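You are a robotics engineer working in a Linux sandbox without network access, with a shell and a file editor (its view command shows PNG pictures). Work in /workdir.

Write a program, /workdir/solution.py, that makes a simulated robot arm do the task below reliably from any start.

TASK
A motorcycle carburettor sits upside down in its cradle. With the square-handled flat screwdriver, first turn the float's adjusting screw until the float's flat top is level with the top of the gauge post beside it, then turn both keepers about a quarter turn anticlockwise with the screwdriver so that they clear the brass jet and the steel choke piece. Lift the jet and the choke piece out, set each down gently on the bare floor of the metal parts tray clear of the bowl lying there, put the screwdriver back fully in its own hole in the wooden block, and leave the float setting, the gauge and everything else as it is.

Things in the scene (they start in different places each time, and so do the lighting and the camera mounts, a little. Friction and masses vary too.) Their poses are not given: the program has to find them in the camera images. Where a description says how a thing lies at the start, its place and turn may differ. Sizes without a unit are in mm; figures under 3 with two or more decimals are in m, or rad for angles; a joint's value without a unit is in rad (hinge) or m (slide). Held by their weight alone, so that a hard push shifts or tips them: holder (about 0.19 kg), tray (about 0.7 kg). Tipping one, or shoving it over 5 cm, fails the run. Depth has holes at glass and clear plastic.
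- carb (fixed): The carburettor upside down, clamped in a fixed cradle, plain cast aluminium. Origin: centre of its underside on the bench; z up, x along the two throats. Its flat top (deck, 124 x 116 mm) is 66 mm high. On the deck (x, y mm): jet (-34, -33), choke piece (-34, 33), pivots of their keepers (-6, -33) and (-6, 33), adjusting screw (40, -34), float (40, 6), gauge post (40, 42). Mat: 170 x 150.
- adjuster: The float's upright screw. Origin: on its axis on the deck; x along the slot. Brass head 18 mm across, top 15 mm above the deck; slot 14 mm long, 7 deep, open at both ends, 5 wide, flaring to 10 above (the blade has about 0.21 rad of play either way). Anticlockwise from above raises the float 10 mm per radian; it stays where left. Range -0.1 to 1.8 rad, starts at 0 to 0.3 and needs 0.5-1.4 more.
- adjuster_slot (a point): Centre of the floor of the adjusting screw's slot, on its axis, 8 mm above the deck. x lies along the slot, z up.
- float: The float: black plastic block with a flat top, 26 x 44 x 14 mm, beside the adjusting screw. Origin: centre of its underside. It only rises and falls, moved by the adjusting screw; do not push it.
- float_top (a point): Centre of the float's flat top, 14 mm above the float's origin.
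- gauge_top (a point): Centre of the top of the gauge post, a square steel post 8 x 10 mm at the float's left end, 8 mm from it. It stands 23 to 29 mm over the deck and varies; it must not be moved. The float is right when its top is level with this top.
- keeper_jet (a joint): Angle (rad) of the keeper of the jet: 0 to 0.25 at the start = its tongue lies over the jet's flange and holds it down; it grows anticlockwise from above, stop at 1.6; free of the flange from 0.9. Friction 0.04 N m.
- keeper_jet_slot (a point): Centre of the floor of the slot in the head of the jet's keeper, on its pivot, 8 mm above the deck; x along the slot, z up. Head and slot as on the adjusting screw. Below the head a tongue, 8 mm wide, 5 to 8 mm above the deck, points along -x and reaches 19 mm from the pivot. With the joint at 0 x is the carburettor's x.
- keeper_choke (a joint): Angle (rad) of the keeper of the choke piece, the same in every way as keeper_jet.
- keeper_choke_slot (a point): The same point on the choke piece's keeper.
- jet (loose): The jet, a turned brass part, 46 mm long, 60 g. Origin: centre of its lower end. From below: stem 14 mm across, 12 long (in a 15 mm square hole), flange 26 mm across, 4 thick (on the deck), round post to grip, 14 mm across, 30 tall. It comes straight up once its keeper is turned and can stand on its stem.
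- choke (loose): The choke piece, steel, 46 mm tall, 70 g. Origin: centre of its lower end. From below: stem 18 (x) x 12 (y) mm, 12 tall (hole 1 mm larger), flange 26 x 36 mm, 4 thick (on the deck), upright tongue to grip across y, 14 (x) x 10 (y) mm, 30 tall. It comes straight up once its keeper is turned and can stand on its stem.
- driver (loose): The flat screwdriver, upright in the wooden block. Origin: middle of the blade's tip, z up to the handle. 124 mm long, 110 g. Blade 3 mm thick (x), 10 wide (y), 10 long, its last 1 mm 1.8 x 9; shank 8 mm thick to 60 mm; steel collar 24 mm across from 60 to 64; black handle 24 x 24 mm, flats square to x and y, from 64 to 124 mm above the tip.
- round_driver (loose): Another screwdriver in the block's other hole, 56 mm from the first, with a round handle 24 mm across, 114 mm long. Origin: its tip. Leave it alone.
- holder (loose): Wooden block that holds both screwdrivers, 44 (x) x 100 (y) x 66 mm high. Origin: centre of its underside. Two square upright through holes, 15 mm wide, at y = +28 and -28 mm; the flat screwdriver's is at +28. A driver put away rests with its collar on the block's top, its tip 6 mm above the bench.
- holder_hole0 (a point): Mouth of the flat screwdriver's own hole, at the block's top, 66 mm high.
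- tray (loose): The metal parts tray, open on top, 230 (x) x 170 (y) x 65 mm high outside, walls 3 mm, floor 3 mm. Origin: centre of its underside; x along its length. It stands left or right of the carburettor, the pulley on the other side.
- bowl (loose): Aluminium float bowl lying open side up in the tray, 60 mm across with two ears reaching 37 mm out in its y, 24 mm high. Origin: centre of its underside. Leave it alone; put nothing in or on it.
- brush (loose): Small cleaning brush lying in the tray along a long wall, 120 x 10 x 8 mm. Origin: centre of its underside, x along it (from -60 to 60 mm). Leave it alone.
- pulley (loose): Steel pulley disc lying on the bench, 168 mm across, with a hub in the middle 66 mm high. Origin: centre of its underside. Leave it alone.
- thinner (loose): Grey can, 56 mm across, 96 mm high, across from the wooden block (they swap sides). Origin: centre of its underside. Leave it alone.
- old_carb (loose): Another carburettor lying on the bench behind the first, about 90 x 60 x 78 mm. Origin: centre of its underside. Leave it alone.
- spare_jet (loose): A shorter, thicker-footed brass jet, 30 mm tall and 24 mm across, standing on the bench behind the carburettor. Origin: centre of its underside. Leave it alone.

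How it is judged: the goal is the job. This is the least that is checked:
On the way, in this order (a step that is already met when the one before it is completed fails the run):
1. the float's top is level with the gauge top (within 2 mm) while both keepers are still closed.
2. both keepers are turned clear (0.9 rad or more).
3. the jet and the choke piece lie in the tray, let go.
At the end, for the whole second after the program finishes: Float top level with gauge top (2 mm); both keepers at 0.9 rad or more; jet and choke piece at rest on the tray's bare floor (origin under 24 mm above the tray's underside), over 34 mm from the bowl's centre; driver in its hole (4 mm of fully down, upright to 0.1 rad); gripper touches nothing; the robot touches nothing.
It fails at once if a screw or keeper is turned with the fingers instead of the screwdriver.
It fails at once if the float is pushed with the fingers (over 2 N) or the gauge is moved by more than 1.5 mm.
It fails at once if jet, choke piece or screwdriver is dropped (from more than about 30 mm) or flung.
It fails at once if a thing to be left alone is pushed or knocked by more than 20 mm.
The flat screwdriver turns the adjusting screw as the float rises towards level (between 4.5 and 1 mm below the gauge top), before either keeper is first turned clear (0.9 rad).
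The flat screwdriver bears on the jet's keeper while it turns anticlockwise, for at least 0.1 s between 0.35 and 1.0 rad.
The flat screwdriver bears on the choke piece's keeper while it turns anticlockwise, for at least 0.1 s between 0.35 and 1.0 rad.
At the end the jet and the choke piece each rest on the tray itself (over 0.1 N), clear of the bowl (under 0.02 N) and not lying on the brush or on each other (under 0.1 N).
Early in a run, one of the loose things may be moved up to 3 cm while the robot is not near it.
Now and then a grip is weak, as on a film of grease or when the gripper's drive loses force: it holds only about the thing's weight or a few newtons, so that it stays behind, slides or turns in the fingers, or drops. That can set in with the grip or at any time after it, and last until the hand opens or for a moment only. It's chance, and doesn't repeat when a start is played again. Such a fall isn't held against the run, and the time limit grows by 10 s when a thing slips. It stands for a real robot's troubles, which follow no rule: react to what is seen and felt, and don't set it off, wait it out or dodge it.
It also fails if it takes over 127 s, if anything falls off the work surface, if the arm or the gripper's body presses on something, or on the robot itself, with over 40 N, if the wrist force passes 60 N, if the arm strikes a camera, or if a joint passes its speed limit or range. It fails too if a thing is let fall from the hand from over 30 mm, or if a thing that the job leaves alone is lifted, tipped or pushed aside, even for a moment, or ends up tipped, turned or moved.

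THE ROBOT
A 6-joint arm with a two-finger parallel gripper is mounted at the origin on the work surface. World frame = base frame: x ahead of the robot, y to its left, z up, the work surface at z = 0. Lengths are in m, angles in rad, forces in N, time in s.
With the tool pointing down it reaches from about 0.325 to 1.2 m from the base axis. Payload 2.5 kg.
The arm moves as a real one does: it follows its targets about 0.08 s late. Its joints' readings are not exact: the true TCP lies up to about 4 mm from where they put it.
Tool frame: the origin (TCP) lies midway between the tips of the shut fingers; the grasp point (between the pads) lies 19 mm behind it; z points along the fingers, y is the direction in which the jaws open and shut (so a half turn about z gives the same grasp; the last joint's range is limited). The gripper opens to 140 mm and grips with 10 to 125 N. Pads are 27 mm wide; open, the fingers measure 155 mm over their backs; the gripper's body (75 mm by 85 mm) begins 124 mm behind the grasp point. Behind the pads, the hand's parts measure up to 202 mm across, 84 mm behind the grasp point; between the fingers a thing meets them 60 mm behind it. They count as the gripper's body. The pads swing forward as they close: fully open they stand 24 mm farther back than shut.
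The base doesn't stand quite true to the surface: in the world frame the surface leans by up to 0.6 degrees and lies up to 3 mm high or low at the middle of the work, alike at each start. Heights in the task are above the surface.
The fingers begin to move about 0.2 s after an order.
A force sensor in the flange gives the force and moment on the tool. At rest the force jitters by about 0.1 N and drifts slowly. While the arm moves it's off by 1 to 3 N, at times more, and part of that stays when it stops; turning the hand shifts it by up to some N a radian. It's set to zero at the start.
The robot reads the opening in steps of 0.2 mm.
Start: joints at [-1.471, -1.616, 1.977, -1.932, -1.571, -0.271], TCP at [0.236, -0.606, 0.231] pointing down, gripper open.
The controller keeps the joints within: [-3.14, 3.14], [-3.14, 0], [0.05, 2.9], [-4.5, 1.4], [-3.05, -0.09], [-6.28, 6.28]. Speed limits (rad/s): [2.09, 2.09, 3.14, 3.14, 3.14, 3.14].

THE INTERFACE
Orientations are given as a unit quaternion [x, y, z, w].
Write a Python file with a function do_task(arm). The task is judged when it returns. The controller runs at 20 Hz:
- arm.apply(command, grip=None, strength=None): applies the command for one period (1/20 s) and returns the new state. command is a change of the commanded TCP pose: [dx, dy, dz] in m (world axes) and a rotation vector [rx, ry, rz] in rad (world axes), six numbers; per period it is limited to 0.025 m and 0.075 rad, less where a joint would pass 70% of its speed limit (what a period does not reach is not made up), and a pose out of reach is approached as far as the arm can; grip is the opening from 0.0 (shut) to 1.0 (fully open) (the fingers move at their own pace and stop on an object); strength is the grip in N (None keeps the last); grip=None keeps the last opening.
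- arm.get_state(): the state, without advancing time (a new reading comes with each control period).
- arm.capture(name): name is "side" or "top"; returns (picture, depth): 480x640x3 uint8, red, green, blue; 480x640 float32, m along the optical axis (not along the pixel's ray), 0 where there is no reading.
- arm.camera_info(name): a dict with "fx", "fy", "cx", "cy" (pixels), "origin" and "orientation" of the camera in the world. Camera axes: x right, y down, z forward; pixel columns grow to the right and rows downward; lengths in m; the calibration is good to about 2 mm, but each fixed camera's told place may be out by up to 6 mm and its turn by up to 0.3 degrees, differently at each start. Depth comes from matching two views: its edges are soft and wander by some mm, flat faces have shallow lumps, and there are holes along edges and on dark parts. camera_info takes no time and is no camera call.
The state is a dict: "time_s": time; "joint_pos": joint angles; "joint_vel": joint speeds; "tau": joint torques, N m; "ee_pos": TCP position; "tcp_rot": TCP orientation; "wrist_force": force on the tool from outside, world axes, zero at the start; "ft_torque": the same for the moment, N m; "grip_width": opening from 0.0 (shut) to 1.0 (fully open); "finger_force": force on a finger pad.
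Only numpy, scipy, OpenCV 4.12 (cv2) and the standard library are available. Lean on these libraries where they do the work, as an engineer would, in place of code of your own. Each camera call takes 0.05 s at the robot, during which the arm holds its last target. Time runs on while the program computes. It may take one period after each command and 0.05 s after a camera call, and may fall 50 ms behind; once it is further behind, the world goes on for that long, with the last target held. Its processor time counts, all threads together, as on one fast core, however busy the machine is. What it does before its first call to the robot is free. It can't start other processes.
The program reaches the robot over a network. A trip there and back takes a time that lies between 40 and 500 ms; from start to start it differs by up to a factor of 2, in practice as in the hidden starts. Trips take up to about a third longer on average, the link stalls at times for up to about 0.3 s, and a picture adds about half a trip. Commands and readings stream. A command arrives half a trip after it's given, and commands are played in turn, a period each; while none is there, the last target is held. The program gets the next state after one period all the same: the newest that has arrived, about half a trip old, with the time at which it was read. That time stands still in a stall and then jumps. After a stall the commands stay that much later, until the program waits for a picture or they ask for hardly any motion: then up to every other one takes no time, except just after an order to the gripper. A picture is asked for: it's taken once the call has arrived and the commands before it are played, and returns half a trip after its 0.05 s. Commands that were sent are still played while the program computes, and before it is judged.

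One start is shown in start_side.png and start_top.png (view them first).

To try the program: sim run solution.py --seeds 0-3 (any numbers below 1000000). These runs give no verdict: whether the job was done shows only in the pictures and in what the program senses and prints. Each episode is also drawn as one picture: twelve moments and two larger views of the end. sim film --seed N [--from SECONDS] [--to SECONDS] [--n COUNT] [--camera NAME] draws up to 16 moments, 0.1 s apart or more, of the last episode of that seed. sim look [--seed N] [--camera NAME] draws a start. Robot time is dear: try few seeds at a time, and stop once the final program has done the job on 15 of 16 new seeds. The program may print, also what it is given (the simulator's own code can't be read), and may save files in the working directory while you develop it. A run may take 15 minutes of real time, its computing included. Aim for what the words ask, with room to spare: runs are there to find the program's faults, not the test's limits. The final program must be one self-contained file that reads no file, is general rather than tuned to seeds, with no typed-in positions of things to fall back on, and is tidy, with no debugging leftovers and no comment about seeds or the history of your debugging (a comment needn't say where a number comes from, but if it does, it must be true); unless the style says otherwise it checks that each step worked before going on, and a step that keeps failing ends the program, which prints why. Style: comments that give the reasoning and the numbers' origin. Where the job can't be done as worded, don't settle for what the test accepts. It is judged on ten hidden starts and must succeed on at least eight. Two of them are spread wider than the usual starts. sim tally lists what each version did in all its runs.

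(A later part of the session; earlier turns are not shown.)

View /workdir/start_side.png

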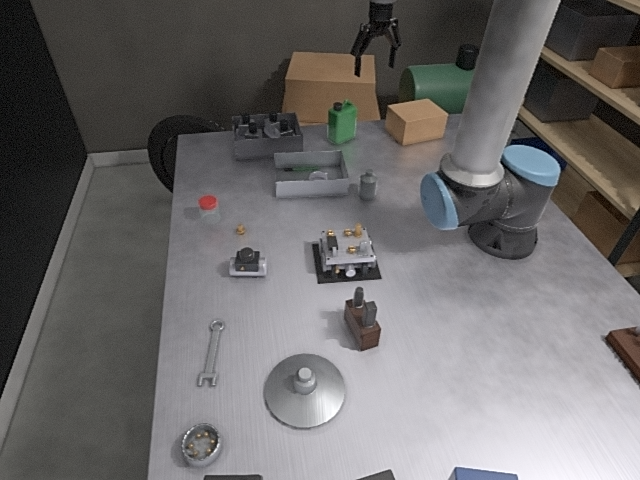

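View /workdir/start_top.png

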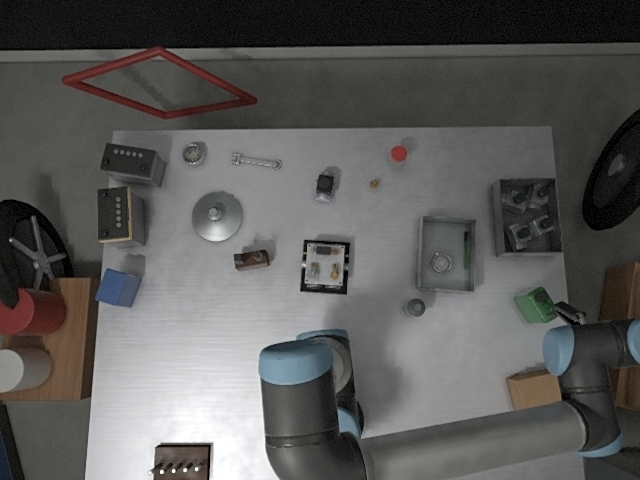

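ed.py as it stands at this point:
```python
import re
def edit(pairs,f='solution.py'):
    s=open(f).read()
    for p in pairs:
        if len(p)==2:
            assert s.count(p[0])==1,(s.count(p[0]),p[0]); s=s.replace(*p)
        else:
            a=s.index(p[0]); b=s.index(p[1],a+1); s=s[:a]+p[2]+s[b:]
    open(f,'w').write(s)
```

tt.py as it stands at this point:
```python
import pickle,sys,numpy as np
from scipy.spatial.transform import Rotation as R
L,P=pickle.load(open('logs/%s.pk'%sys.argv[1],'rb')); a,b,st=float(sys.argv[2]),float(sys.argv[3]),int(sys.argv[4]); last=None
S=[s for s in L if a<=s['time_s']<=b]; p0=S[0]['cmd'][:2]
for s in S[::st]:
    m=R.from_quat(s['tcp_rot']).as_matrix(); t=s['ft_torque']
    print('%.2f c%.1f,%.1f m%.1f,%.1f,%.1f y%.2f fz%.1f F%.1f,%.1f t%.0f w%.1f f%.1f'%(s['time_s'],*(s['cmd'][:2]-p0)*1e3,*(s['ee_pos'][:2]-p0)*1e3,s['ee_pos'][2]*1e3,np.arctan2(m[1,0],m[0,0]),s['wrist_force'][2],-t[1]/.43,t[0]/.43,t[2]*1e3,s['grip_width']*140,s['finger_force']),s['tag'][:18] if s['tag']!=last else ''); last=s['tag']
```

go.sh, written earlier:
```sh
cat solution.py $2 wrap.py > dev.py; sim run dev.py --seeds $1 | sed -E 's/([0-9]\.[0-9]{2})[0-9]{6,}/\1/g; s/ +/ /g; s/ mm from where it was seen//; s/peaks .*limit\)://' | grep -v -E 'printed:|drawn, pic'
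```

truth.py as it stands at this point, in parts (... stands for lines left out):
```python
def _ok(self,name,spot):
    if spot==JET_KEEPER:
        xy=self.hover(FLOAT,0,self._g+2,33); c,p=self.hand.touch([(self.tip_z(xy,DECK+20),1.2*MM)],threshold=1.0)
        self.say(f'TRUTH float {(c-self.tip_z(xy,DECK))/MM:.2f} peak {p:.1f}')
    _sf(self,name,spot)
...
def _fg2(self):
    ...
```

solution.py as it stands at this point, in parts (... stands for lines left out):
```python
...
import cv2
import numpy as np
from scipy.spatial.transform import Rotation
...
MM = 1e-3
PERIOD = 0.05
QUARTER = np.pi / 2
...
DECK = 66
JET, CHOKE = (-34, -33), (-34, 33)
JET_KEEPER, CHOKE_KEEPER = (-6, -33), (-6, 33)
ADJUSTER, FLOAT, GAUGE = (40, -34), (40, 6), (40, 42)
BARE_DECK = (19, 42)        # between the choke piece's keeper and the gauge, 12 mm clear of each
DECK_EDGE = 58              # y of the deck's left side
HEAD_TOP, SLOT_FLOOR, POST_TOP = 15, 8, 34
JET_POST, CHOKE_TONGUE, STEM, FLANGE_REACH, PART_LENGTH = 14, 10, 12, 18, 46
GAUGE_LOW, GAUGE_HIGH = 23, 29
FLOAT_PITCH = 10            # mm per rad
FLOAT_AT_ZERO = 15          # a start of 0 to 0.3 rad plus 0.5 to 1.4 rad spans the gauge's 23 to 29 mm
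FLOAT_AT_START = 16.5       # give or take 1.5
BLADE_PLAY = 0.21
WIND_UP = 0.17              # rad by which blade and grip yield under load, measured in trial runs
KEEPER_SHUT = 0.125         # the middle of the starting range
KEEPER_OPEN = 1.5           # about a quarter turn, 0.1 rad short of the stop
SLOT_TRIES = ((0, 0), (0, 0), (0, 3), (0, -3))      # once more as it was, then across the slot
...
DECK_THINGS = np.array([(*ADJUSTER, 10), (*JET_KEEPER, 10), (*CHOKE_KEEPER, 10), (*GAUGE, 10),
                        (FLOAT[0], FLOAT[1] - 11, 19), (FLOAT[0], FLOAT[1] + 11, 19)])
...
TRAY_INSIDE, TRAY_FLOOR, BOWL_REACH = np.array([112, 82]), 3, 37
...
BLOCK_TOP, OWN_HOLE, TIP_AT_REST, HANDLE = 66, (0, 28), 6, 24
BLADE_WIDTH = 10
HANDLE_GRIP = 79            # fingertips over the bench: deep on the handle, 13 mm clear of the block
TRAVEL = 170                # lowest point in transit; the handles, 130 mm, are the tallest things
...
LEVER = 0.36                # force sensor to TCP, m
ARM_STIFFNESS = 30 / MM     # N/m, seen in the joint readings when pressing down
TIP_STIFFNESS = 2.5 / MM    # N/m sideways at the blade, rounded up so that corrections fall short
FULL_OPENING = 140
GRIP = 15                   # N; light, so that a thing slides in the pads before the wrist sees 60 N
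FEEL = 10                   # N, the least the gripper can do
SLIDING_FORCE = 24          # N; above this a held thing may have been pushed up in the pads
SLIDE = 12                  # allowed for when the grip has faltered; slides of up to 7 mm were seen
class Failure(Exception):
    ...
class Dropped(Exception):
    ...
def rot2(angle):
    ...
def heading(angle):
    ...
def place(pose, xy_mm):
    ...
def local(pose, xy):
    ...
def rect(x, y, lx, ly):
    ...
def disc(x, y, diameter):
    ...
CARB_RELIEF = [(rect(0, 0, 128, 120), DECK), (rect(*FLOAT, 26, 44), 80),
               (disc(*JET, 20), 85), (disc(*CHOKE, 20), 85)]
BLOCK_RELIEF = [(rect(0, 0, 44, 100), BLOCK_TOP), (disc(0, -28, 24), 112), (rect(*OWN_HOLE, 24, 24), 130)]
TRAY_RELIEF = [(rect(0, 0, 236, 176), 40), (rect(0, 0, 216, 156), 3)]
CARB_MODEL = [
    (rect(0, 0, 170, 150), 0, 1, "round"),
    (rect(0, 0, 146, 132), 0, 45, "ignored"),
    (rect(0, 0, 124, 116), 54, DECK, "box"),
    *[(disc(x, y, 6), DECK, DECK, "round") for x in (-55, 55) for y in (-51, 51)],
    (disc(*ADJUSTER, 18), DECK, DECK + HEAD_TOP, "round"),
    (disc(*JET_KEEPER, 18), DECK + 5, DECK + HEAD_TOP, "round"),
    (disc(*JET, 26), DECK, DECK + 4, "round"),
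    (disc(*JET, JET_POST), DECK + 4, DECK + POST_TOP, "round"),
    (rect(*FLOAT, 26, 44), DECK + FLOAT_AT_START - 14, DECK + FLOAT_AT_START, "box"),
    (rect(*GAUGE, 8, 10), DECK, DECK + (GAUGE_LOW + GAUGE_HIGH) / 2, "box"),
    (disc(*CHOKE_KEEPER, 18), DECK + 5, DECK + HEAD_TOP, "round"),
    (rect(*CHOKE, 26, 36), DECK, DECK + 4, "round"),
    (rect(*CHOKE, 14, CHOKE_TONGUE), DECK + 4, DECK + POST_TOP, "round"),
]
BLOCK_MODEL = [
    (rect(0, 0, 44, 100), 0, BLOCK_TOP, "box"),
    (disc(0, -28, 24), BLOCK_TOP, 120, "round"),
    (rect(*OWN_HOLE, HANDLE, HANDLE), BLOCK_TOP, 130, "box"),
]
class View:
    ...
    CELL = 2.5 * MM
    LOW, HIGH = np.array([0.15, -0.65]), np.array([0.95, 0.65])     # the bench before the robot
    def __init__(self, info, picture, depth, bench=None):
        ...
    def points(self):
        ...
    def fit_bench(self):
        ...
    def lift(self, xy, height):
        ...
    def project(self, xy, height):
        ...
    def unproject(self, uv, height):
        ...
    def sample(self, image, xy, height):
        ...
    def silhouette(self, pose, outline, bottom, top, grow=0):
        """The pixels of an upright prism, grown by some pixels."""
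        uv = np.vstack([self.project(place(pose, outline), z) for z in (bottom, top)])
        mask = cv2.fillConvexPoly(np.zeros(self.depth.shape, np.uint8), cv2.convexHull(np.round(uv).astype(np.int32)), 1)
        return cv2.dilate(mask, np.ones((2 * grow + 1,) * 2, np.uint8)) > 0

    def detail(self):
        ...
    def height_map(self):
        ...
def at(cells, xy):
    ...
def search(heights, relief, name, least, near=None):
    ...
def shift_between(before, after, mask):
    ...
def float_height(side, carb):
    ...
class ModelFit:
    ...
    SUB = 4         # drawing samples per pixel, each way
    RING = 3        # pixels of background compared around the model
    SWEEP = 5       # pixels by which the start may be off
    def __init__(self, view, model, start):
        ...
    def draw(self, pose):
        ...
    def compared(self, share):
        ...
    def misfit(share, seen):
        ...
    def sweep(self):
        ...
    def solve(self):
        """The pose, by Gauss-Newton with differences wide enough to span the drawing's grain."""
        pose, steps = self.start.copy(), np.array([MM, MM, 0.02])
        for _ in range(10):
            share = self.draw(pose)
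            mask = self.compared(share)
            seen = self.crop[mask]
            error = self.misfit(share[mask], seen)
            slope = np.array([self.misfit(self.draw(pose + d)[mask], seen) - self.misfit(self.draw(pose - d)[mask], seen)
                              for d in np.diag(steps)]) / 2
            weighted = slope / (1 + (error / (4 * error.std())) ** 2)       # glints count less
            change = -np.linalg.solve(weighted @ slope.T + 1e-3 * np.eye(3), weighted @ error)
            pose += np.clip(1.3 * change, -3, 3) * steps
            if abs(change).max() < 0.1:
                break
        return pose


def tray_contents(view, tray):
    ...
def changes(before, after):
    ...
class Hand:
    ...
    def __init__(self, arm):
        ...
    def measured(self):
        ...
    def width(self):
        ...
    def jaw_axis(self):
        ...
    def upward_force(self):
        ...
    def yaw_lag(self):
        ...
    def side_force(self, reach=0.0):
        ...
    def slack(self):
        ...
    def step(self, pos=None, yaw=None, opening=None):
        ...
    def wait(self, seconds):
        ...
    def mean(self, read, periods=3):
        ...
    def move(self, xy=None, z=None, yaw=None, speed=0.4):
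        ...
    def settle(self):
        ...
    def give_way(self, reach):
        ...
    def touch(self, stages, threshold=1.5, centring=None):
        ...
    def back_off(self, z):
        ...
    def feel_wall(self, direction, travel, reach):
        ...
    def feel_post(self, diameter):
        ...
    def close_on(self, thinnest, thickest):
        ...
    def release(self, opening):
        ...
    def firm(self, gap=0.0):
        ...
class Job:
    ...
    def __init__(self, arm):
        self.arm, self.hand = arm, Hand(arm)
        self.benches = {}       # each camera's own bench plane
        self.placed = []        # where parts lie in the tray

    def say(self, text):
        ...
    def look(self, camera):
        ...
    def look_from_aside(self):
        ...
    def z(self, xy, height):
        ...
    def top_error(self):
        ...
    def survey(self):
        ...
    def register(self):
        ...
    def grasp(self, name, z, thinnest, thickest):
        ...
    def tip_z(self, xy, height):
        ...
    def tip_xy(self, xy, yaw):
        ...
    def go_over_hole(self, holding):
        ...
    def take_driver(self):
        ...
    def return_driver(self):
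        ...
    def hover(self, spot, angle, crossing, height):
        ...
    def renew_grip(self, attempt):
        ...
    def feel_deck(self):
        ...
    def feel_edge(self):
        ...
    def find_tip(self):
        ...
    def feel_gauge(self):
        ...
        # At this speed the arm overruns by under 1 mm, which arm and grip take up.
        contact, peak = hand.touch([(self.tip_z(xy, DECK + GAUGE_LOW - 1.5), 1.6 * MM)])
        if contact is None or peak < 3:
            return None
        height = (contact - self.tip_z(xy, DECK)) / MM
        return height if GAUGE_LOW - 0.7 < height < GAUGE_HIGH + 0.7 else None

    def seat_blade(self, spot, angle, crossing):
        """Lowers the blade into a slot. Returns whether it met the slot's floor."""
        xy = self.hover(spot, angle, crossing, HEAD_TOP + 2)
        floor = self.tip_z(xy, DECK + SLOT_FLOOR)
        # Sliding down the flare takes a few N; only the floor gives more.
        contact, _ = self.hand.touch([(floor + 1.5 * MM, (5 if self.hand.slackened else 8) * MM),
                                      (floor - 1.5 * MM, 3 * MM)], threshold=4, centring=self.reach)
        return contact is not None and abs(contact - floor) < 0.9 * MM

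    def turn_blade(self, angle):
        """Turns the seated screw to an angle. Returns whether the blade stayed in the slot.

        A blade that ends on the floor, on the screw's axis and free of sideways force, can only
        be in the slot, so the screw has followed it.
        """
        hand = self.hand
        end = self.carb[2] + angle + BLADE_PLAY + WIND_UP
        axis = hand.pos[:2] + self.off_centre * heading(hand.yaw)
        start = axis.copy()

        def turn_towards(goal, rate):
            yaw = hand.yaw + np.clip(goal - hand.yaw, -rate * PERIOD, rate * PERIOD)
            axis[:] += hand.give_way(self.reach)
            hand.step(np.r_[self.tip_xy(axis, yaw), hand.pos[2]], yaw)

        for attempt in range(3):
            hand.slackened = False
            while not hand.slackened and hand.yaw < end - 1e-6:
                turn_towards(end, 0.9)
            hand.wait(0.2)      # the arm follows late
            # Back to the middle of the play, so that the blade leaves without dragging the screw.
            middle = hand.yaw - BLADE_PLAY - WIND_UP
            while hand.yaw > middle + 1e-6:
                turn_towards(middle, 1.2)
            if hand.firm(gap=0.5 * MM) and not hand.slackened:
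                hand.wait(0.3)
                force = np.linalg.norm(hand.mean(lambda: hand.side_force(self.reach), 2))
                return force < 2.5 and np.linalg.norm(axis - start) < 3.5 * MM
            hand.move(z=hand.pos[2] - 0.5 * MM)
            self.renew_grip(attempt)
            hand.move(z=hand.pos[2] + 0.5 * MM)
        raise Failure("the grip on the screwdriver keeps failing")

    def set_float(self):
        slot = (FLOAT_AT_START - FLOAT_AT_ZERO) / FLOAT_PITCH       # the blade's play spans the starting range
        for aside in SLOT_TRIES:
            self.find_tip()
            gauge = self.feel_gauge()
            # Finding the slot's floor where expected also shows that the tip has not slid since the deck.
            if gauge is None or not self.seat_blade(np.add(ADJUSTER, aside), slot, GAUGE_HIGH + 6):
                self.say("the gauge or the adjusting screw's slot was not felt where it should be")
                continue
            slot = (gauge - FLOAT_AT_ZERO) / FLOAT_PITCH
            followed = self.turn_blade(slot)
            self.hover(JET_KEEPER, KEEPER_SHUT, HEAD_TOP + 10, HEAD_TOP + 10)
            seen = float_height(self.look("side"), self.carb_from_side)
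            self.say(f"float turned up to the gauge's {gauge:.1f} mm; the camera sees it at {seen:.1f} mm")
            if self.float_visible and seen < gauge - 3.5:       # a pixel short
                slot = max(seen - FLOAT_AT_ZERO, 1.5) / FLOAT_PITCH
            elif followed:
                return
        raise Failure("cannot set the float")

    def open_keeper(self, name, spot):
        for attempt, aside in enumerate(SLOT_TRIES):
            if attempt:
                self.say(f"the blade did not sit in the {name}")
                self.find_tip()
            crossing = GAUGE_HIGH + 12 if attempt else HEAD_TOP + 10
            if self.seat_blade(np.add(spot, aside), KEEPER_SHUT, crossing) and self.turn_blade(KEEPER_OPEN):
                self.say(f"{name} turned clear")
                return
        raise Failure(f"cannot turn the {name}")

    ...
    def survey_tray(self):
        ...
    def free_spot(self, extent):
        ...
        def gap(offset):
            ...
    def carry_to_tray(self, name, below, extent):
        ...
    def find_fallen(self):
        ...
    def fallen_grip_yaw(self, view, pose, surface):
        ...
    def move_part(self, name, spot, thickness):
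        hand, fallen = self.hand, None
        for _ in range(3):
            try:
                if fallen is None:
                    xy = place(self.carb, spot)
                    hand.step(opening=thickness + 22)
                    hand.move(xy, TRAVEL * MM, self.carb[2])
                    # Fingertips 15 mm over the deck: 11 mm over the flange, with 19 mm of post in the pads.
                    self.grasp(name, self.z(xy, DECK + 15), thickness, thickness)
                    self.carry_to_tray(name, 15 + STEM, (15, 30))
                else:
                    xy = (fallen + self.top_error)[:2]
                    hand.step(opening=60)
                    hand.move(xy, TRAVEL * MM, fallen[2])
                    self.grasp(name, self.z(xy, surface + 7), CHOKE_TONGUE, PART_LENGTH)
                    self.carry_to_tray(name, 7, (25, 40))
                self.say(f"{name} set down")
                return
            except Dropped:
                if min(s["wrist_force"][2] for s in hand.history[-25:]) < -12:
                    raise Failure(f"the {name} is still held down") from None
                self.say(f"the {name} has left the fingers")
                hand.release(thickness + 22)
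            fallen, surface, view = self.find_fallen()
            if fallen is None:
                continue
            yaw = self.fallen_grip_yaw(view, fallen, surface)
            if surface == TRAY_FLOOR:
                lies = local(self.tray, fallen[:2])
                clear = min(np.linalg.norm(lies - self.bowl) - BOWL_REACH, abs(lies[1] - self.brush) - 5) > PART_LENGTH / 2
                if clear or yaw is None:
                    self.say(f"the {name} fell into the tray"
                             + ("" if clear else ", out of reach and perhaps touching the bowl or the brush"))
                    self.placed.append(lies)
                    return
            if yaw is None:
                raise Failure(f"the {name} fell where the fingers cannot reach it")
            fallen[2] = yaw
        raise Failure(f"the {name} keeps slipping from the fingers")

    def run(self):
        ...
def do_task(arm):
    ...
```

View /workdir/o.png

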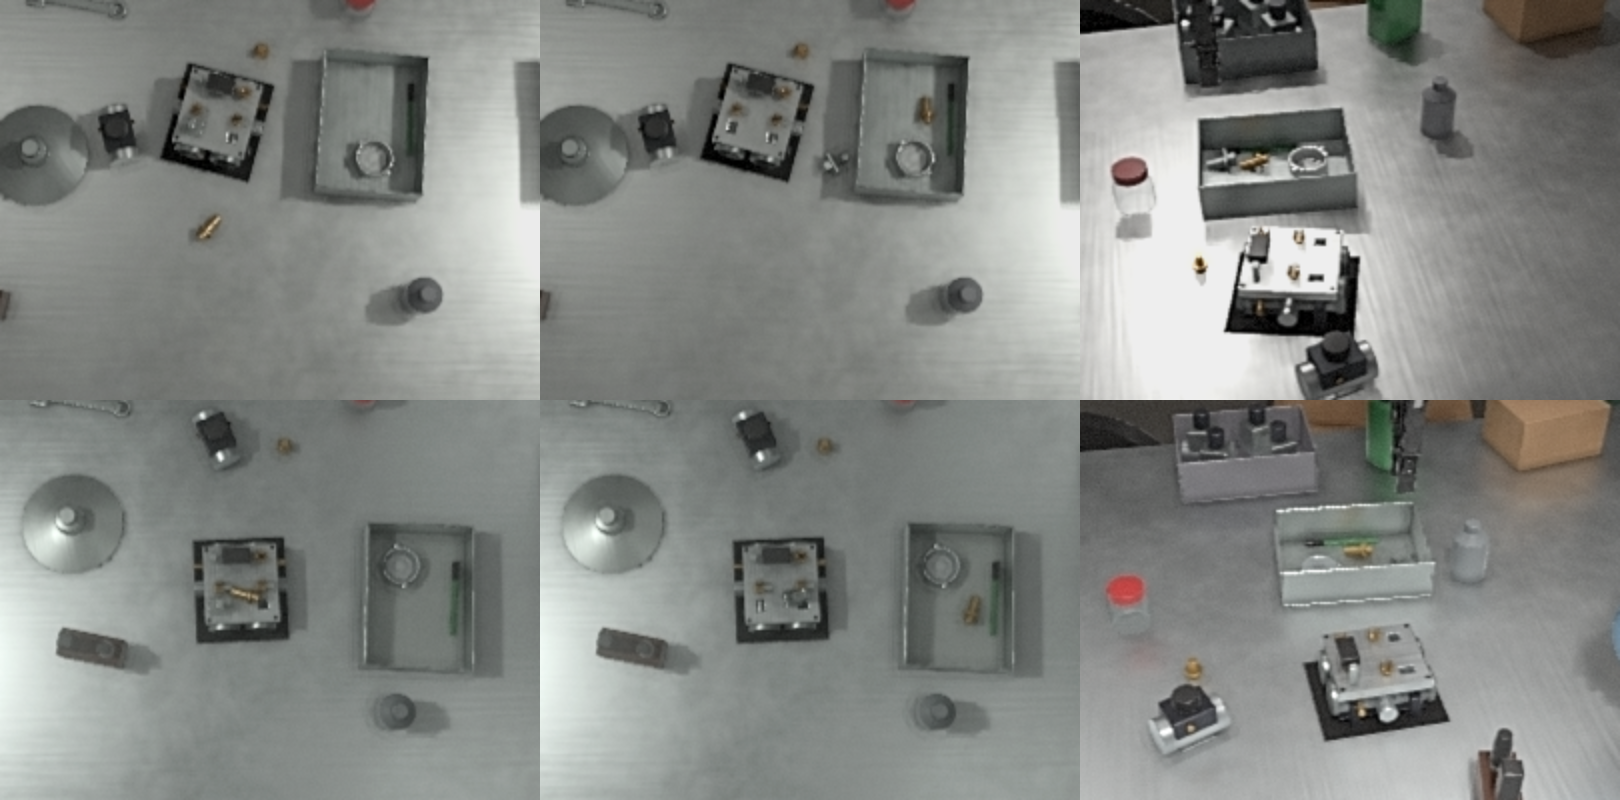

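```bash
cd /workdir; cat > inj.py <<'E'

_g0=Job.go_over_hole; _k=[0,0]
def _gi(self,holding):
    _k[0]+=1
    if _k[0]<=2:
        self.block=self.block+[.015,-.02,0]; self.block_view.picture=np.roll(self.block_view.picture,(4,5),(0,1))
    return _g0(self,holding)
Job.go_over_hole=_gi
_e0=Job.feel_edge
def _ei(self):
    r=_e0(self); _k[1]+=1; print('off',self.off_centre); return r and _k[1]>1
Job.feel_edge=_ei
E
sh go.sh 16 inj.py; awk 'length>120{print FILENAME": "FNR": "length}' solution.py; wc -l solution.py; sed -n '1,75p' solution.py; sed -n '/^class Hand/,/the job$/p' solution.py
```

```text
seed 16: ran (113.52 s, 0.57 s of it while the program computed)
  {'wrist_N': 16.41, 'joint_speed': 0.48}
 log 0.23924
 11.5 s the block has moved
 18.2 s screwdriver taken
 feel_deck 5.1/8N
 off 0.00
 27.4 s the screwdriver has turned in the fingers
 29.1 s the block has moved
 return_dr 5.1/13N
 38.6 s screwdriver put back
 42.6 s screwdriver taken
 feel_deck 5.1/7N
 off 0.00
 feel_gaug 5.8/5N
 seat_blad 1.3/10N
 64.7 s float turned up to the gauge's 27.3 mm; the camera sees it at 32.5 mm
 seat_blad 1.3/10N
 71.5 s jet's keeper turned clear
 seat_blad 1.4/9N
 79.1 s choke piece's keeper turned clear
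 return_dr 5.1/12N
 87.1 s screwdriver put back
 carry_to_ 5.7/8N
 100.2 s jet set down
 carry_to_ 5.6/10N
 111.0 s choke piece set down
 111.3 s done
 force dips []
1 run
solution.py: 188: 121
solution.py: 336: 121
solution.py: 1048: 123
1083 solution.py
"""Set a carburettor's float, open its two keepers and move jet and choke piece to the tray.

The cameras resolve 2.5 to 3 mm per pixel and, with the arm's own error, misplace things by a
centimetre, while a slot forgives 4 mm and the float 2 mm. So pictures give the layout and the
turn of each thing, and touch gives the millimetres:
  * closing the fingers on the jet's post, across y and then x, ties the cameras to the arm;
  * the blade's tip feels the deck and the gauge's top, which gives the float's height;
  * the screw's pitch then gives the angle to turn to, so the float itself is never touched.

Sizes of things are in mm and come from the task's description unless a comment says otherwise.
World positions are in m. A pose is (x, y, yaw); the tool always points down.
"""
import cv2
import numpy as np
from scipy.spatial.transform import Rotation

cv2.setNumThreads(1)

MM = 1e-3
PERIOD = 0.05
QUARTER = np.pi / 2

# The carburettor. Heights other than DECK are above the deck.
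DECK = 66
JET, CHOKE = (-34, -33), (-34, 33)
JET_KEEPER, CHOKE_KEEPER = (-6, -33), (-6, 33)
ADJUSTER, FLOAT, GAUGE = (40, -34), (40, 6), (40, 42)
BARE_DECK = (19, 42)        # between the choke piece's keeper and the gauge, 12 mm clear of each
DECK_EDGE = 58              # y of the deck's left side
HEAD_TOP, SLOT_FLOOR, POST_TOP = 15, 8, 34
JET_POST, CHOKE_TONGUE, STEM, FLANGE_REACH, PART_LENGTH = 14, 10, 12, 18, 46
GAUGE_LOW, GAUGE_HIGH = 23, 29
FLOAT_PITCH = 10            # mm per rad
FLOAT_AT_ZERO = 15          # a start of 0 to 0.3 rad plus 0.5 to 1.4 rad spans the gauge's 23 to 29 mm
FLOAT_AT_START = 16.5       # give or take 1.5
BLADE_PLAY = 0.21
WIND_UP = 0.17              # rad by which blade and grip yield under load, measured in trial runs
KEEPER_SHUT = 0.125         # the middle of the starting range
KEEPER_OPEN = 1.5           # about a quarter turn, 0.1 rad short of the stop

SLOT_TRIES = ((0, 0), (0, 0), (0, 3), (0, -3))      # once more as it was, then across the slot
# Circles (x, y, radius) around what stands on the deck.
DECK_THINGS = np.array([(*ADJUSTER, 10), (*JET_KEEPER, 10), (*CHOKE_KEEPER, 10), (*GAUGE, 10),
                        (FLOAT[0], FLOAT[1] - 11, 19), (FLOAT[0], FLOAT[1] + 11, 19)])

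# The tray.
TRAY_INSIDE, TRAY_FLOOR, BOWL_REACH = np.array([112, 82]), 3, 37

# The block and the screwdriver.
BLOCK_TOP, OWN_HOLE, TIP_AT_REST, HANDLE = 66, (0, 28), 6, 24
BLADE_WIDTH = 10
HANDLE_GRIP = 79            # fingertips over the bench: deep on the handle, 13 mm clear of the block
TRAVEL = 170                # lowest point in transit; the handles, 130 mm, are the tallest things

# The hand, as measured in trial runs.
LEVER = 0.36                # force sensor to TCP, m
ARM_STIFFNESS = 30 / MM     # N/m, seen in the joint readings when pressing down
TIP_STIFFNESS = 2.5 / MM    # N/m sideways at the blade, rounded up so that corrections fall short
FULL_OPENING = 140
GRIP = 15                   # N; light, so that a thing slides in the pads before the wrist sees 60 N
FEEL = 10                   # N, the least the gripper can do
SLIDING_FORCE = 24          # N; above this a held thing may have been pushed up in the pads
SLIDE = 12                  # allowed for when the grip has faltered; slides of up to 7 mm were seen


class Failure(Exception):
    """A step cannot be completed."""


class Dropped(Exception):
    """The fingers no longer hold what they held."""


def rot2(angle):
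    return np.array([[np.cos(angle), -np.sin(angle)], [np.sin(angle), np.cos(angle)]])
class Hand:
    """Motion and touch. A reading shows a command's effect about 0.45 s after it was given."""

    def __init__(self, arm):
        self.arm = arm
        self.state = arm.get_state()
        self.pos = np.array(self.state["ee_pos"], float)
        x_axis = Rotation.from_quat(self.state["tcp_rot"]).as_matrix()[:, 0]
        self.yaw = np.arctan2(x_axis[1], x_axis[0])
        self.opening, self.strength = FULL_OPENING, FEEL
        self.held = None        # the fingers' width on the thing they hold
        self.slackened = False  # whether the grip has faltered since this was last cleared
        self.side_rest = np.zeros(3)
        self.history = [self.state]

    @property
    def measured(self):
        return np.array(self.state["ee_pos"], float)

    @property
    def width(self):
        return self.state["grip_width"] * FULL_OPENING

    @property
    def jaw_axis(self):
        return heading(self.yaw + QUARTER)

    @property
    def upward_force(self):
        return self.state["wrist_force"][2]

    def yaw_lag(self):
        x_axis = Rotation.from_quat(self.state["tcp_rot"]).as_matrix()[:2, 0]
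        return np.arctan2(-x_axis @ self.jaw_axis, x_axis @ heading(self.yaw))

    def side_force(self, reach=0.0):
        """Level force at `reach` below the TCP, from the moment, which drifts far less than the force."""
        moment = self.state["ft_torque"] - self.side_rest
        return np.array([-moment[1], moment[0]]) / (LEVER + reach)

    def slack(self):
        """Whether the drive has lost its force or the fingers are being prised apart."""
        return self.state["finger_force"] < 0.75 * GRIP or self.width > self.held + 1.2

    def step(self, pos=None, yaw=None, opening=None):
        pos = self.pos if pos is None else np.array(pos, float)
        yaw = self.yaw if yaw is None else yaw
        grip = None
        if opening is not None:
            self.opening, grip = opening, opening / FULL_OPENING
        self.state = self.arm.apply(np.r_[pos - self.pos, 0, 0, yaw - self.yaw], grip=grip, strength=self.strength)
        self.pos, self.yaw = pos, yaw
        self.history.append(self.state)
        if self.held is not None:
            self.slackened |= self.slack()
            if self.width < self.held - 4:
                self.held = None
                raise Dropped

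    def wait(self, seconds):
        for _ in range(round(seconds / PERIOD)):
            self.step()

    def mean(self, read, periods=3):
        values = []
        for _ in range(periods):
            self.step()
            values.append(read())
        return np.mean(values, axis=0)

    def move(self, xy=None, z=None, yaw=None, speed=0.4):
        """Swings about the base, which keeps out of the unreachable circle around it.

        The rates stay under the controller's limits, since what it clips is not made up.
        """
        goal = np.r_[self.pos[:2] if xy is None else xy, self.pos[2] if z is None else z]
        start, end = (np.array([np.hypot(*p[:2]), np.arctan2(p[1], p[0]), p[2], a])
                      for p, a in ((self.pos, self.yaw), (goal, self.yaw if yaw is None else yaw)))
        out, swing, up, turn = end - start
        length = np.linalg.norm([out, swing * max(start[0], end[0]), up])
        cruise = max(length / speed, abs(swing) / 1.2, abs(turn) / 1.4, abs(turn - swing) / 2.0, PERIOD)
        ramp = np.clip(max(np.sqrt(length / 1.5), abs(turn)), 0.1, 0.3)
        rate = np.convolve(np.ones(int(np.ceil(cruise / PERIOD))), np.ones(round(ramp / PERIOD)))
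        if cruise < ramp:
            rate = np.convolve(rate, np.ones(round((ramp - cruise) / PERIOD) + 1))
        for done in np.cumsum(rate) / rate.sum():
            radius, bearing, height, angle = start + done * (end - start)
            self.step([radius * np.cos(bearing), radius * np.sin(bearing), height], angle)

    def settle(self):
        """Waits until the readings show the arm where it was sent."""
        for _ in range(round(2.0 / PERIOD)):
            if np.linalg.norm(self.measured - self.pos) < 0.4 * MM and abs(self.yaw_lag()) < 0.01:
                return
            self.step()
        if np.linalg.norm(self.measured - self.pos) > 3 * MM:
            raise Failure("the arm does not get where it is sent")

    def give_way(self, reach):
        """An xy step that eases the force along the jaws, at a rate the link's delay cannot upset.

        There is no giving way along the blade, which would let it creep out of a slot's open end.
        """
        force = self.side_force(reach) @ self.jaw_axis
        return self.jaw_axis * (abs(force) > 0.3) * force / TIP_STIFFNESS * PERIOD / 0.7

    def touch(self, stages, threshold=1.5, centring=None):
        """Goes down through stages of (lowest z, speed) until the upward force jumps.

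        Returns the contact's z (None without one) and the peak force, and ends just above the
        contact. A held thing gives about 10 N per mm, so the delay costs 4.5 N per mm/s of speed.
        With `centring`, the reach of a tip below the TCP, the hand gives way to sideways force.
        """
        self.settle()
        self.wait(3 * PERIOD)
        forces = [np.mean([s["wrist_force"][2] for s in self.history[-3:]])] * 12
        hanging = np.median([s["wrist_force"][2] for s in self.history[-60:]])
        if forces[0] - hanging > 5:     # the thing had slid down in the pads and has landed already
            contact = self.pos[2] + 3 * MM
            return contact, max(self.back_off(contact + 0.5 * MM) - hanging, SLIDING_FORCE)
        self.side_rest = np.mean([s["ft_torque"] for s in self.history[-3:]], axis=0)
        for lowest, speed in stages + [(None, 0)]:
            for _ in range(round(20 / PERIOD)):
                if lowest is None and self.measured[2] < self.pos[2] + 0.15 * MM:
                    return None, 0.0
                if lowest is not None and self.pos[2] <= lowest:
                    break
                # When the link stalls, do not run on blind.
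                stalled = self.state["time_s"] == self.history[-3]["time_s"]
                z = self.pos[2] if stalled or lowest is None else max(self.pos[2] - speed * PERIOD, lowest)
                self.step(np.r_[self.pos[:2] + (0 if centring is None else self.give_way(centring)), z])
                forces.append(self.upward_force)
                rest = np.median(forces[-14:-4])        # follows the sensor's drift
                if forces[-1] - rest > threshold:
                    contact = self.measured[2] + (forces[-1] - rest) / ARM_STIFFNESS
                    return contact, self.back_off(contact + 0.5 * MM) - rest
        return None, 0.0

    def back_off(self, z):
        """Rises to z and returns the highest upward force read while earlier commands play out."""
        peak = self.upward_force
        self.step(np.r_[self.pos[:2], z])
        for n in range(round(1.5 / PERIOD)):
            peak = max(peak, self.upward_force)
            if n > 4 and self.measured[2] > z - 0.25 * MM:
                break
            self.step()
        return peak

    def feel_wall(self, direction, travel, reach):
        """Moves a held tip sideways into a wall and back. Returns the TCP's xy as it comes free.

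        The tip may swing a little in the pads while it presses, so only the way back counts.
        """
        self.settle()
        self.side_rest = self.mean(lambda: self.state["ft_torque"])
        start = self.pos[:2]
        for _ in range(round(travel / (5 * MM * PERIOD)) + 12):
            if -self.side_force(reach) @ direction > 0.5:
                break
            going = (self.pos[:2] - start) @ direction < travel
            self.step(self.pos + np.r_[direction, 0] * going * 5 * MM * PERIOD)
        else:
            return None
        for _ in range(round(3 / PERIOD)):
            self.step(self.pos - np.r_[direction, 0] * 5 * MM * PERIOD)
            if -self.side_force(reach) @ direction < 0.3:
                return self.measured[:2]
        return None

    def feel_post(self, diameter):
        """Closes slowly until one pad meets a post, and returns the post's offset from the TCP."""
        self.settle()
        opening = self.opening
        self.side_rest = self.mean(lambda: self.state["ft_torque"])
        free_width, offset = self.width, None
        for _ in range(round(3.5 / PERIOD)):
            self.step(opening=max(self.opening - 2, diameter - 4))
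            force = self.side_force() @ self.jaw_axis
            if abs(force) > 0.5 or self.state["finger_force"] > 2:
                gap = max((free_width + self.width) / 2 - diameter, 0) / 2
                offset = np.sign(force) * gap * MM * self.jaw_axis
                break
            free_width = self.width
            if free_width < diameter - 3:
                break
        self.step(opening=opening)
        self.wait(0.3)
        return offset

    def close_on(self, thinnest, thickest):
        """Closes at 60 mm/s, so as not to knock the thing. Returns whether it is between the pads."""
        self.strength = GRIP
        seen_open = False       # the first readings may still be from before the fingers opened
        for _ in range(round(3 / PERIOD)):
            self.step(opening=self.opening - 3 if self.opening > thinnest - 3 else 0)
            gripping = self.state["finger_force"] > 0.8 * GRIP
            seen_open |= self.state["finger_force"] < 1
            if self.opening == 0 and seen_open and (gripping or self.width < thinnest - 3):
                break
        self.wait(0.1)
        if not thinnest - 2.5 < self.width < thickest + 2.5:
            return False
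        self.held, self.slackened = self.width, False
        return True

    def release(self, opening):
        self.held = None
        self.step(opening=opening)
        for _ in range(round(1.5 / PERIOD)):
            if self.width > opening - 3:
                return
            self.step()
        raise Failure("the fingers do not open")

    def firm(self, gap=0.0):
        """Leans 0.8 mm on a held thing that rests `gap` above something: a weak grip slides instead."""
        z, start = self.pos[2], len(self.history)
        self.move(z=z - gap - 0.8 * MM)
        self.wait(0.1)
        self.step(np.r_[self.pos[:2], z])
        deadline = self.state["time_s"] + 0.9
        while self.state["time_s"] < deadline:
            forces = [s["wrist_force"][2] for s in self.history[start:]]
            if max(forces) - np.median(forces[:5]) > 4.5:
                return not self.slack()
            self.step()
        return False


# ---------------------------------------------------------------------------------- the job
```

```bash
cd /workdir; python3 - <<'E'
from ed import edit
edit([
("            seen = float_height(self.look(\"side\")","        raise Failure(\"cannot set the float\")",'''            self.say(f"float turned up to the gauge's {gauge:.1f} mm")
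            seen = float_height(self.look("side"), self.carb_from_side) if self.float_visible else None
            self.say("the camera cannot make out the float" if seen is None else f"float seen at {seen:.1f} mm")
            short = seen is not None and seen < gauge - 3.5     # by a pixel
            # A shadow can mislead the camera; if the blade goes in again at the new angle, it has.
            if followed and (not short or self.seat_blade(ADJUSTER, slot, HEAD_TOP + 10)):
                return
            if short:
                slot = (max(seen, FLOAT_AT_START) - FLOAT_AT_ZERO) / FLOAT_PITCH
'''),
("peak < 3:","peak < 2.5:"),
('''    def firm(self, gap=0.0):
        """Leans 0.8 mm on a held thing that rests `gap` above something: a weak grip slides instead."""''','''    def firm(self, depth=0.8 * MM):
        """Leans on a held thing that has something under it: 8 N or more, unless a weak grip slides."""'''),
("z - gap - 0.8 * MM","z - depth"),
("hand.firm(gap=0.5 * MM) and not hand.slackened:","hand.firm(1.5 * MM) and not hand.slackened:      # the tip is 0.5 mm over the floor"),
("""            slope = np.array([self.misfit(self.draw(pose + d)[mask], seen) - self.misfit(self.draw(pose - d)[mask], seen)
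                              for d in np.diag(steps)]) / 2
""","""            ahead, behind = (np.array([self.misfit(self.draw(pose + d)[mask], seen) for d in np.diag(sign * steps)])
                             for sign in (1, -1))
            slope = (ahead - behind) / 2
"""),
("""        mask = cv2.fillConvexPoly(np.zeros(self.depth.shape, np.uint8), cv2.convexHull(np.round(uv).astype(np.int32)), 1)
""","""        hull = cv2.convexHull(np.round(uv).astype(np.int32))
        mask = cv2.fillConvexPoly(np.zeros(self.depth.shape, np.uint8), hull, 1)
"""),
("""                clear = min(np.linalg.norm(lies - self.bowl) - BOWL_REACH, abs(lies[1] - self.brush) - 5) > PART_LENGTH / 2
""","""                room = min(np.linalg.norm(lies - self.bowl) - BOWL_REACH, abs(lies[1] - self.brush) - 5)
                clear = room > PART_LENGTH / 2
"""),
("        self.side_rest = np.zeros(3)\n","        self.side_rest = np.zeros(3)        # the moment read while nothing is touched\n"),
("TRAVEL = 170                # lowest point in transit; the handles, 130 mm, are the tallest things","TRAVEL = 170                # height in transit; the handles, 130 mm, are the tallest things in the way"),
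("  * the blade's tip feels the deck and the gauge's top, which gives the float's height;","  * the blade feels the deck's top and side, which locates it in the hand, and the gauge's top;"),
("        self.placed = []        # where parts lie in the tray\n","""        self.placed = []        # where parts lie in the tray
        self.reach = self.off_centre = 0.0      # the blade's tip from the TCP: down, and along the tool's x
"""),
])
E
sed -i 's/self.hover(FLOAT,0,self._g+2,33)/self.hover(FLOAT,0,33,self._g+2)/' truth.py; sh go.sh 17-19 truth.py | grep -v -E 'turned clear|set down|put back' | tr '\n' '|' | sed 's/|seed/\n\nseed/g'; python3 -m pyflakes solution.py 2>&1 | head
```

```text
seed 17: ran (106.53 s, 0.42 s of it while the program computed)|  {'wrist_N': 12.87, 'joint_speed': 0.48}| log 0.26631| 15.8 s screwdriver taken| feel_deck 6.1/9N| feel_gaug 5.7/6N| seat_blad 1.5/11N| 38.7 s float turned up to the gauge's 27.2 mm| 38.7 s float seen at 27.0 mm| _ok 7.3/4N| 42.8 s TRUTH float 27.29 peak 4.0| seat_blad 1.4/11N| seat_blad 4.0/4N| 53.7 s the blade did not sit in the choke piece's keeper| feel_deck 5.9/10N| seat_blad 1.4/11N| return_dr 4.2/13N| carry_to_ 6.2/8N| carry_to_ 6.3/10N| 104.2 s done| force dips []

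seed 18: ran (98.02 s, 0.46 s of it while the program computed)|  {'wrist_N': 21.31, 'joint_speed': 0.63}| log 0.24899| 15.0 s screwdriver taken| feel_deck 5.2/11N| feel_gaug 2.3/6N| seat_blad 1.7/14N| 39.4 s float turned up to the gauge's 23.8 mm| 39.4 s float seen at 23.5 mm| _ok 4.1/5N| 43.2 s TRUTH float 24.10 peak 4.5| seat_blad 1.7/13N| seat_blad 1.4/12N| return_dr 5.0/14N| 72.8 s no firm grip on the jet| carry_to_ 7.2/9N| 86.0 s no firm grip on the choke piece| carry_to_ 7.5/11N| 95.7 s done| force dips [(71.67, 5.0), (84.97, 5.1)]

seed 19: ran (99.04 s, 0.43 s of it while the program computed)|  {'wrist_N': 28.39, 'joint_speed': 0.63}| log 0.26190| 15.7 s screwdriver taken| feel_deck 5.7/14N| feel_gaug 2.3/7N| seat_blad 1.5/14N| 40.8 s float turned up to the gauge's 23.8 mm| 40.8 s float seen at 26.5 mm| _ok 4.1/5N| 45.2 s TRUTH float 24.08 peak 4.6| seat_blad 1.5/14N| seat_blad 1.5/14N| return_dr 4.5/17N| carry_to_ 6.2/13N| carry_to_ 6.2/12N| 96.3 s done| force dips []|3 run|solution.py:1039:49: undefined name 'surface'
```

```bash
cd /workdir; python3 tt.py 0.26631 52.5 53.7 2;  python3 tt.py 0.26631 66 68 40
```

```text
52.53 c0.0,0.0 m-0.1,0.0,155.6 y0.24 fz-0.3 F0.1,0.1 t-65 w23.6 f15.1 touch<_t2<seat_bla
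52.63 c0.0,0.0 m-0.1,0.0,154.8 y0.24 fz-0.3 F0.1,0.1 t-66 w23.6 f15.1 
52.73 c0.0,0.0 m-0.1,0.0,154.0 y0.24 fz-0.3 F0.1,0.1 t-31 w23.6 f15.1 
52.83 c0.0,0.0 m-0.1,0.0,153.2 y0.24 fz-0.5 F0.1,0.0 t-39 w23.6 f15.1 
52.93 c0.0,0.0 m-0.1,0.0,152.4 y0.24 fz-0.5 F0.1,0.1 t-26 w23.6 f15.1 
53.03 c0.0,0.0 m-0.1,-0.0,151.7 y0.24 fz0.1 F0.2,-0.5 t-30 w23.6 f15.2 
53.14 c0.0,-0.0 m0.1,-0.1,150.9 y0.24 fz1.8 F0.3,-1.4 t-39 w23.6 f15.4 
53.22 c0.0,-0.2 m0.1,-0.2,150.3 y0.24 fz2.0 F0.5,-2.5 t-38 w23.6 f15.3 
53.34 c0.1,-0.2 m0.3,-0.3,149.6 y0.24 fz0.8 F0.7,-2.5 t-28 w23.6 f15.1 back_off<touch<_t2
53.43 c0.1,-0.2 m0.2,-0.4,149.0 y0.24 fz-0.1 F1.2,-4.1 t-59 w23.6 f15.0 
53.52 c0.1,-0.2 m0.2,-0.5,148.7 y0.24 fz0.4 F1.1,-4.0 t-28 w23.6 f14.9 
53.62 c0.1,-0.2 m0.0,-0.5,149.1 y0.24 fz-1.3 F1.0,-4.0 t-34 w23.6 f14.9 
66.03 c0.0,0.0 m-0.1,0.0,152.3 y0.24 fz0.1 F0.1,0.1 t-58 w23.6 f15.3 touch<_t2<seat_bla
```

```bash
cd /workdir; python3 - <<'E'
from ed import edit
edit([
("    def seat_blade(","    def turn_blade",'''    def seat_blade(self, spot, angle, crossing):
        """Lowers the blade into a slot. Returns whether it met the slot's floor."""
        xy = self.hover(spot + self.slot_error, angle, crossing, HEAD_TOP + 2)
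        floor = self.tip_z(xy, DECK + SLOT_FLOOR)
        stages = [(floor + 1.5 * MM, (5 if self.hand.slackened else 8) * MM), (floor - 1.5 * MM, 3 * MM)]
        for _ in range(2):
            contact, peak = self.hand.touch(stages, threshold=4, centring=self.reach)
            if contact is None:
                return False
            if abs(contact - floor) < 0.9 * MM:
                return True
            if peak > 8:        # less than that is friction on the slot's flare: go on down
                break
        return False

'''),
("def turn_blade(self, angle):","def turn_blade(self, spot, angle):"),
("""                return force < 2.5 and np.linalg.norm(axis - start) < 3.5 * MM
""","""                if force > 2.5 or np.linalg.norm(axis - start) > 3.5 * MM:
                    return False
                self.slot_error = local(self.carb, axis) - spot
                return True
"""),
("self.turn_blade(slot)","self.turn_blade(ADJUSTER, slot)"),
("self.turn_blade(KEEPER_OPEN)","self.turn_blade(spot, KEEPER_OPEN)"),
("and along the tool's x\n","and along the tool's x\n        self.slot_error = np.zeros(2)           # how far off the last screw was; the next will be alike\n"),
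("hand, fallen = self.hand, None","hand, fallen, surface = self.hand, None, DECK"),
])
E
python3 -m pyflakes solution.py; awk 'length>120' solution.py
cat > fr.sh <<'E'
sim run solution.py --seeds $1 | sed -E 's/ +/ /g; s/peaks .*limit\)://' | grep -v -E 'printed:|turned clear|set down|put back|driver taken' | tr '\n' '|' | sed 's/|seed/\nseed/g'
E
sh fr.sh 100-107
```

```text
seed 100: ran (88.33 s, 0.3 s of it while the program computed)|  {'wrist_N': 19.3, 'joint_speed': 0.48}| 37.8 s float turned up to the gauge's 26.5 mm| 37.8 s float seen at 26.0 mm| 77.5 s no firm grip on the choke piece| 86.8 s done
seed 101: ran (16.77 s, 0.26 s of it while the program computed)|  {'wrist_N': 9.79, 'joint_speed': 0.7}| 12.3 s the block has moved| 14.7 s stopped: the wooden block is not to be seen (best match 0.44)
seed 102: ran (88.44 s, 0.29 s of it while the program computed)|  {'wrist_N': 15.21, 'joint_speed': 0.64}| 38.0 s float turned up to the gauge's 26.9 mm| 38.0 s float seen at 31.5 mm| 86.8 s done
seed 103: ran (88.46 s, 0.28 s of it while the program computed)|  {'wrist_N': 17.34, 'joint_speed': 0.47}| 37.9 s float turned up to the gauge's 23.1 mm| 37.9 s float seen at 21.5 mm| 86.9 s done
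seed 104: ran (97.13 s, 0.24 s of it while the program computed)|  {'wrist_N': 16.52, 'joint_speed': 0.48}| 23.6 s weak grip on the screwdriver; gripping afresh| 26.6 s weak grip on the screwdriver; gripping afresh| 47.7 s float turned up to the gauge's 26.0 mm| 47.7 s the camera cannot make out the float| 95.5 s done
seed 105: ran (93.33 s, 0.24 s of it while the program computed)|  {'wrist_N': 22.09, 'joint_speed': 0.49}| 40.7 s float turned up to the gauge's 26.2 mm| 40.7 s float seen at 25.5 mm| 91.6 s done
seed 106: ran (94.47 s, 0.38 s of it while the program computed)|  {'wrist_N': 17.21, 'joint_speed': 0.53}| 40.4 s float turned up to the gauge's 25.8 mm| 40.4 s float seen at 33.0 mm| 92.8 s done
seed 107: ran (86.83 s, 0.33 s of it while the program computed)|  {'wrist_N': 15.32, 'joint_speed': 0.47}| 38.0 s float turned up to the gauge's 25.8 mm| 38.0 s the camera cannot make out the float| 85.3 s done
seed 100 drawn, picture: /workdir/pics/film_53_100.png
seed 101 drawn, picture: /workdir/pics/film_53_101.png
seed 102 drawn, picture: /workdir/pics/film_53_102.png
seed 103 drawn, picture: /workdir/pics/film_53_103.png
seed 104 drawn, picture: /workdir/pics/film_53_104.png
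seed 105 drawn, picture: /workdir/pics/film_53_105.png
seed 106 drawn, picture: /workdir/pics/film_53_106.png
seed 107 drawn, picture: /workdir/pics/film_53_107.png|8 run|
```

View /workdir/pics/film_53_101.png

View /workdir/pics/film_53_106.png

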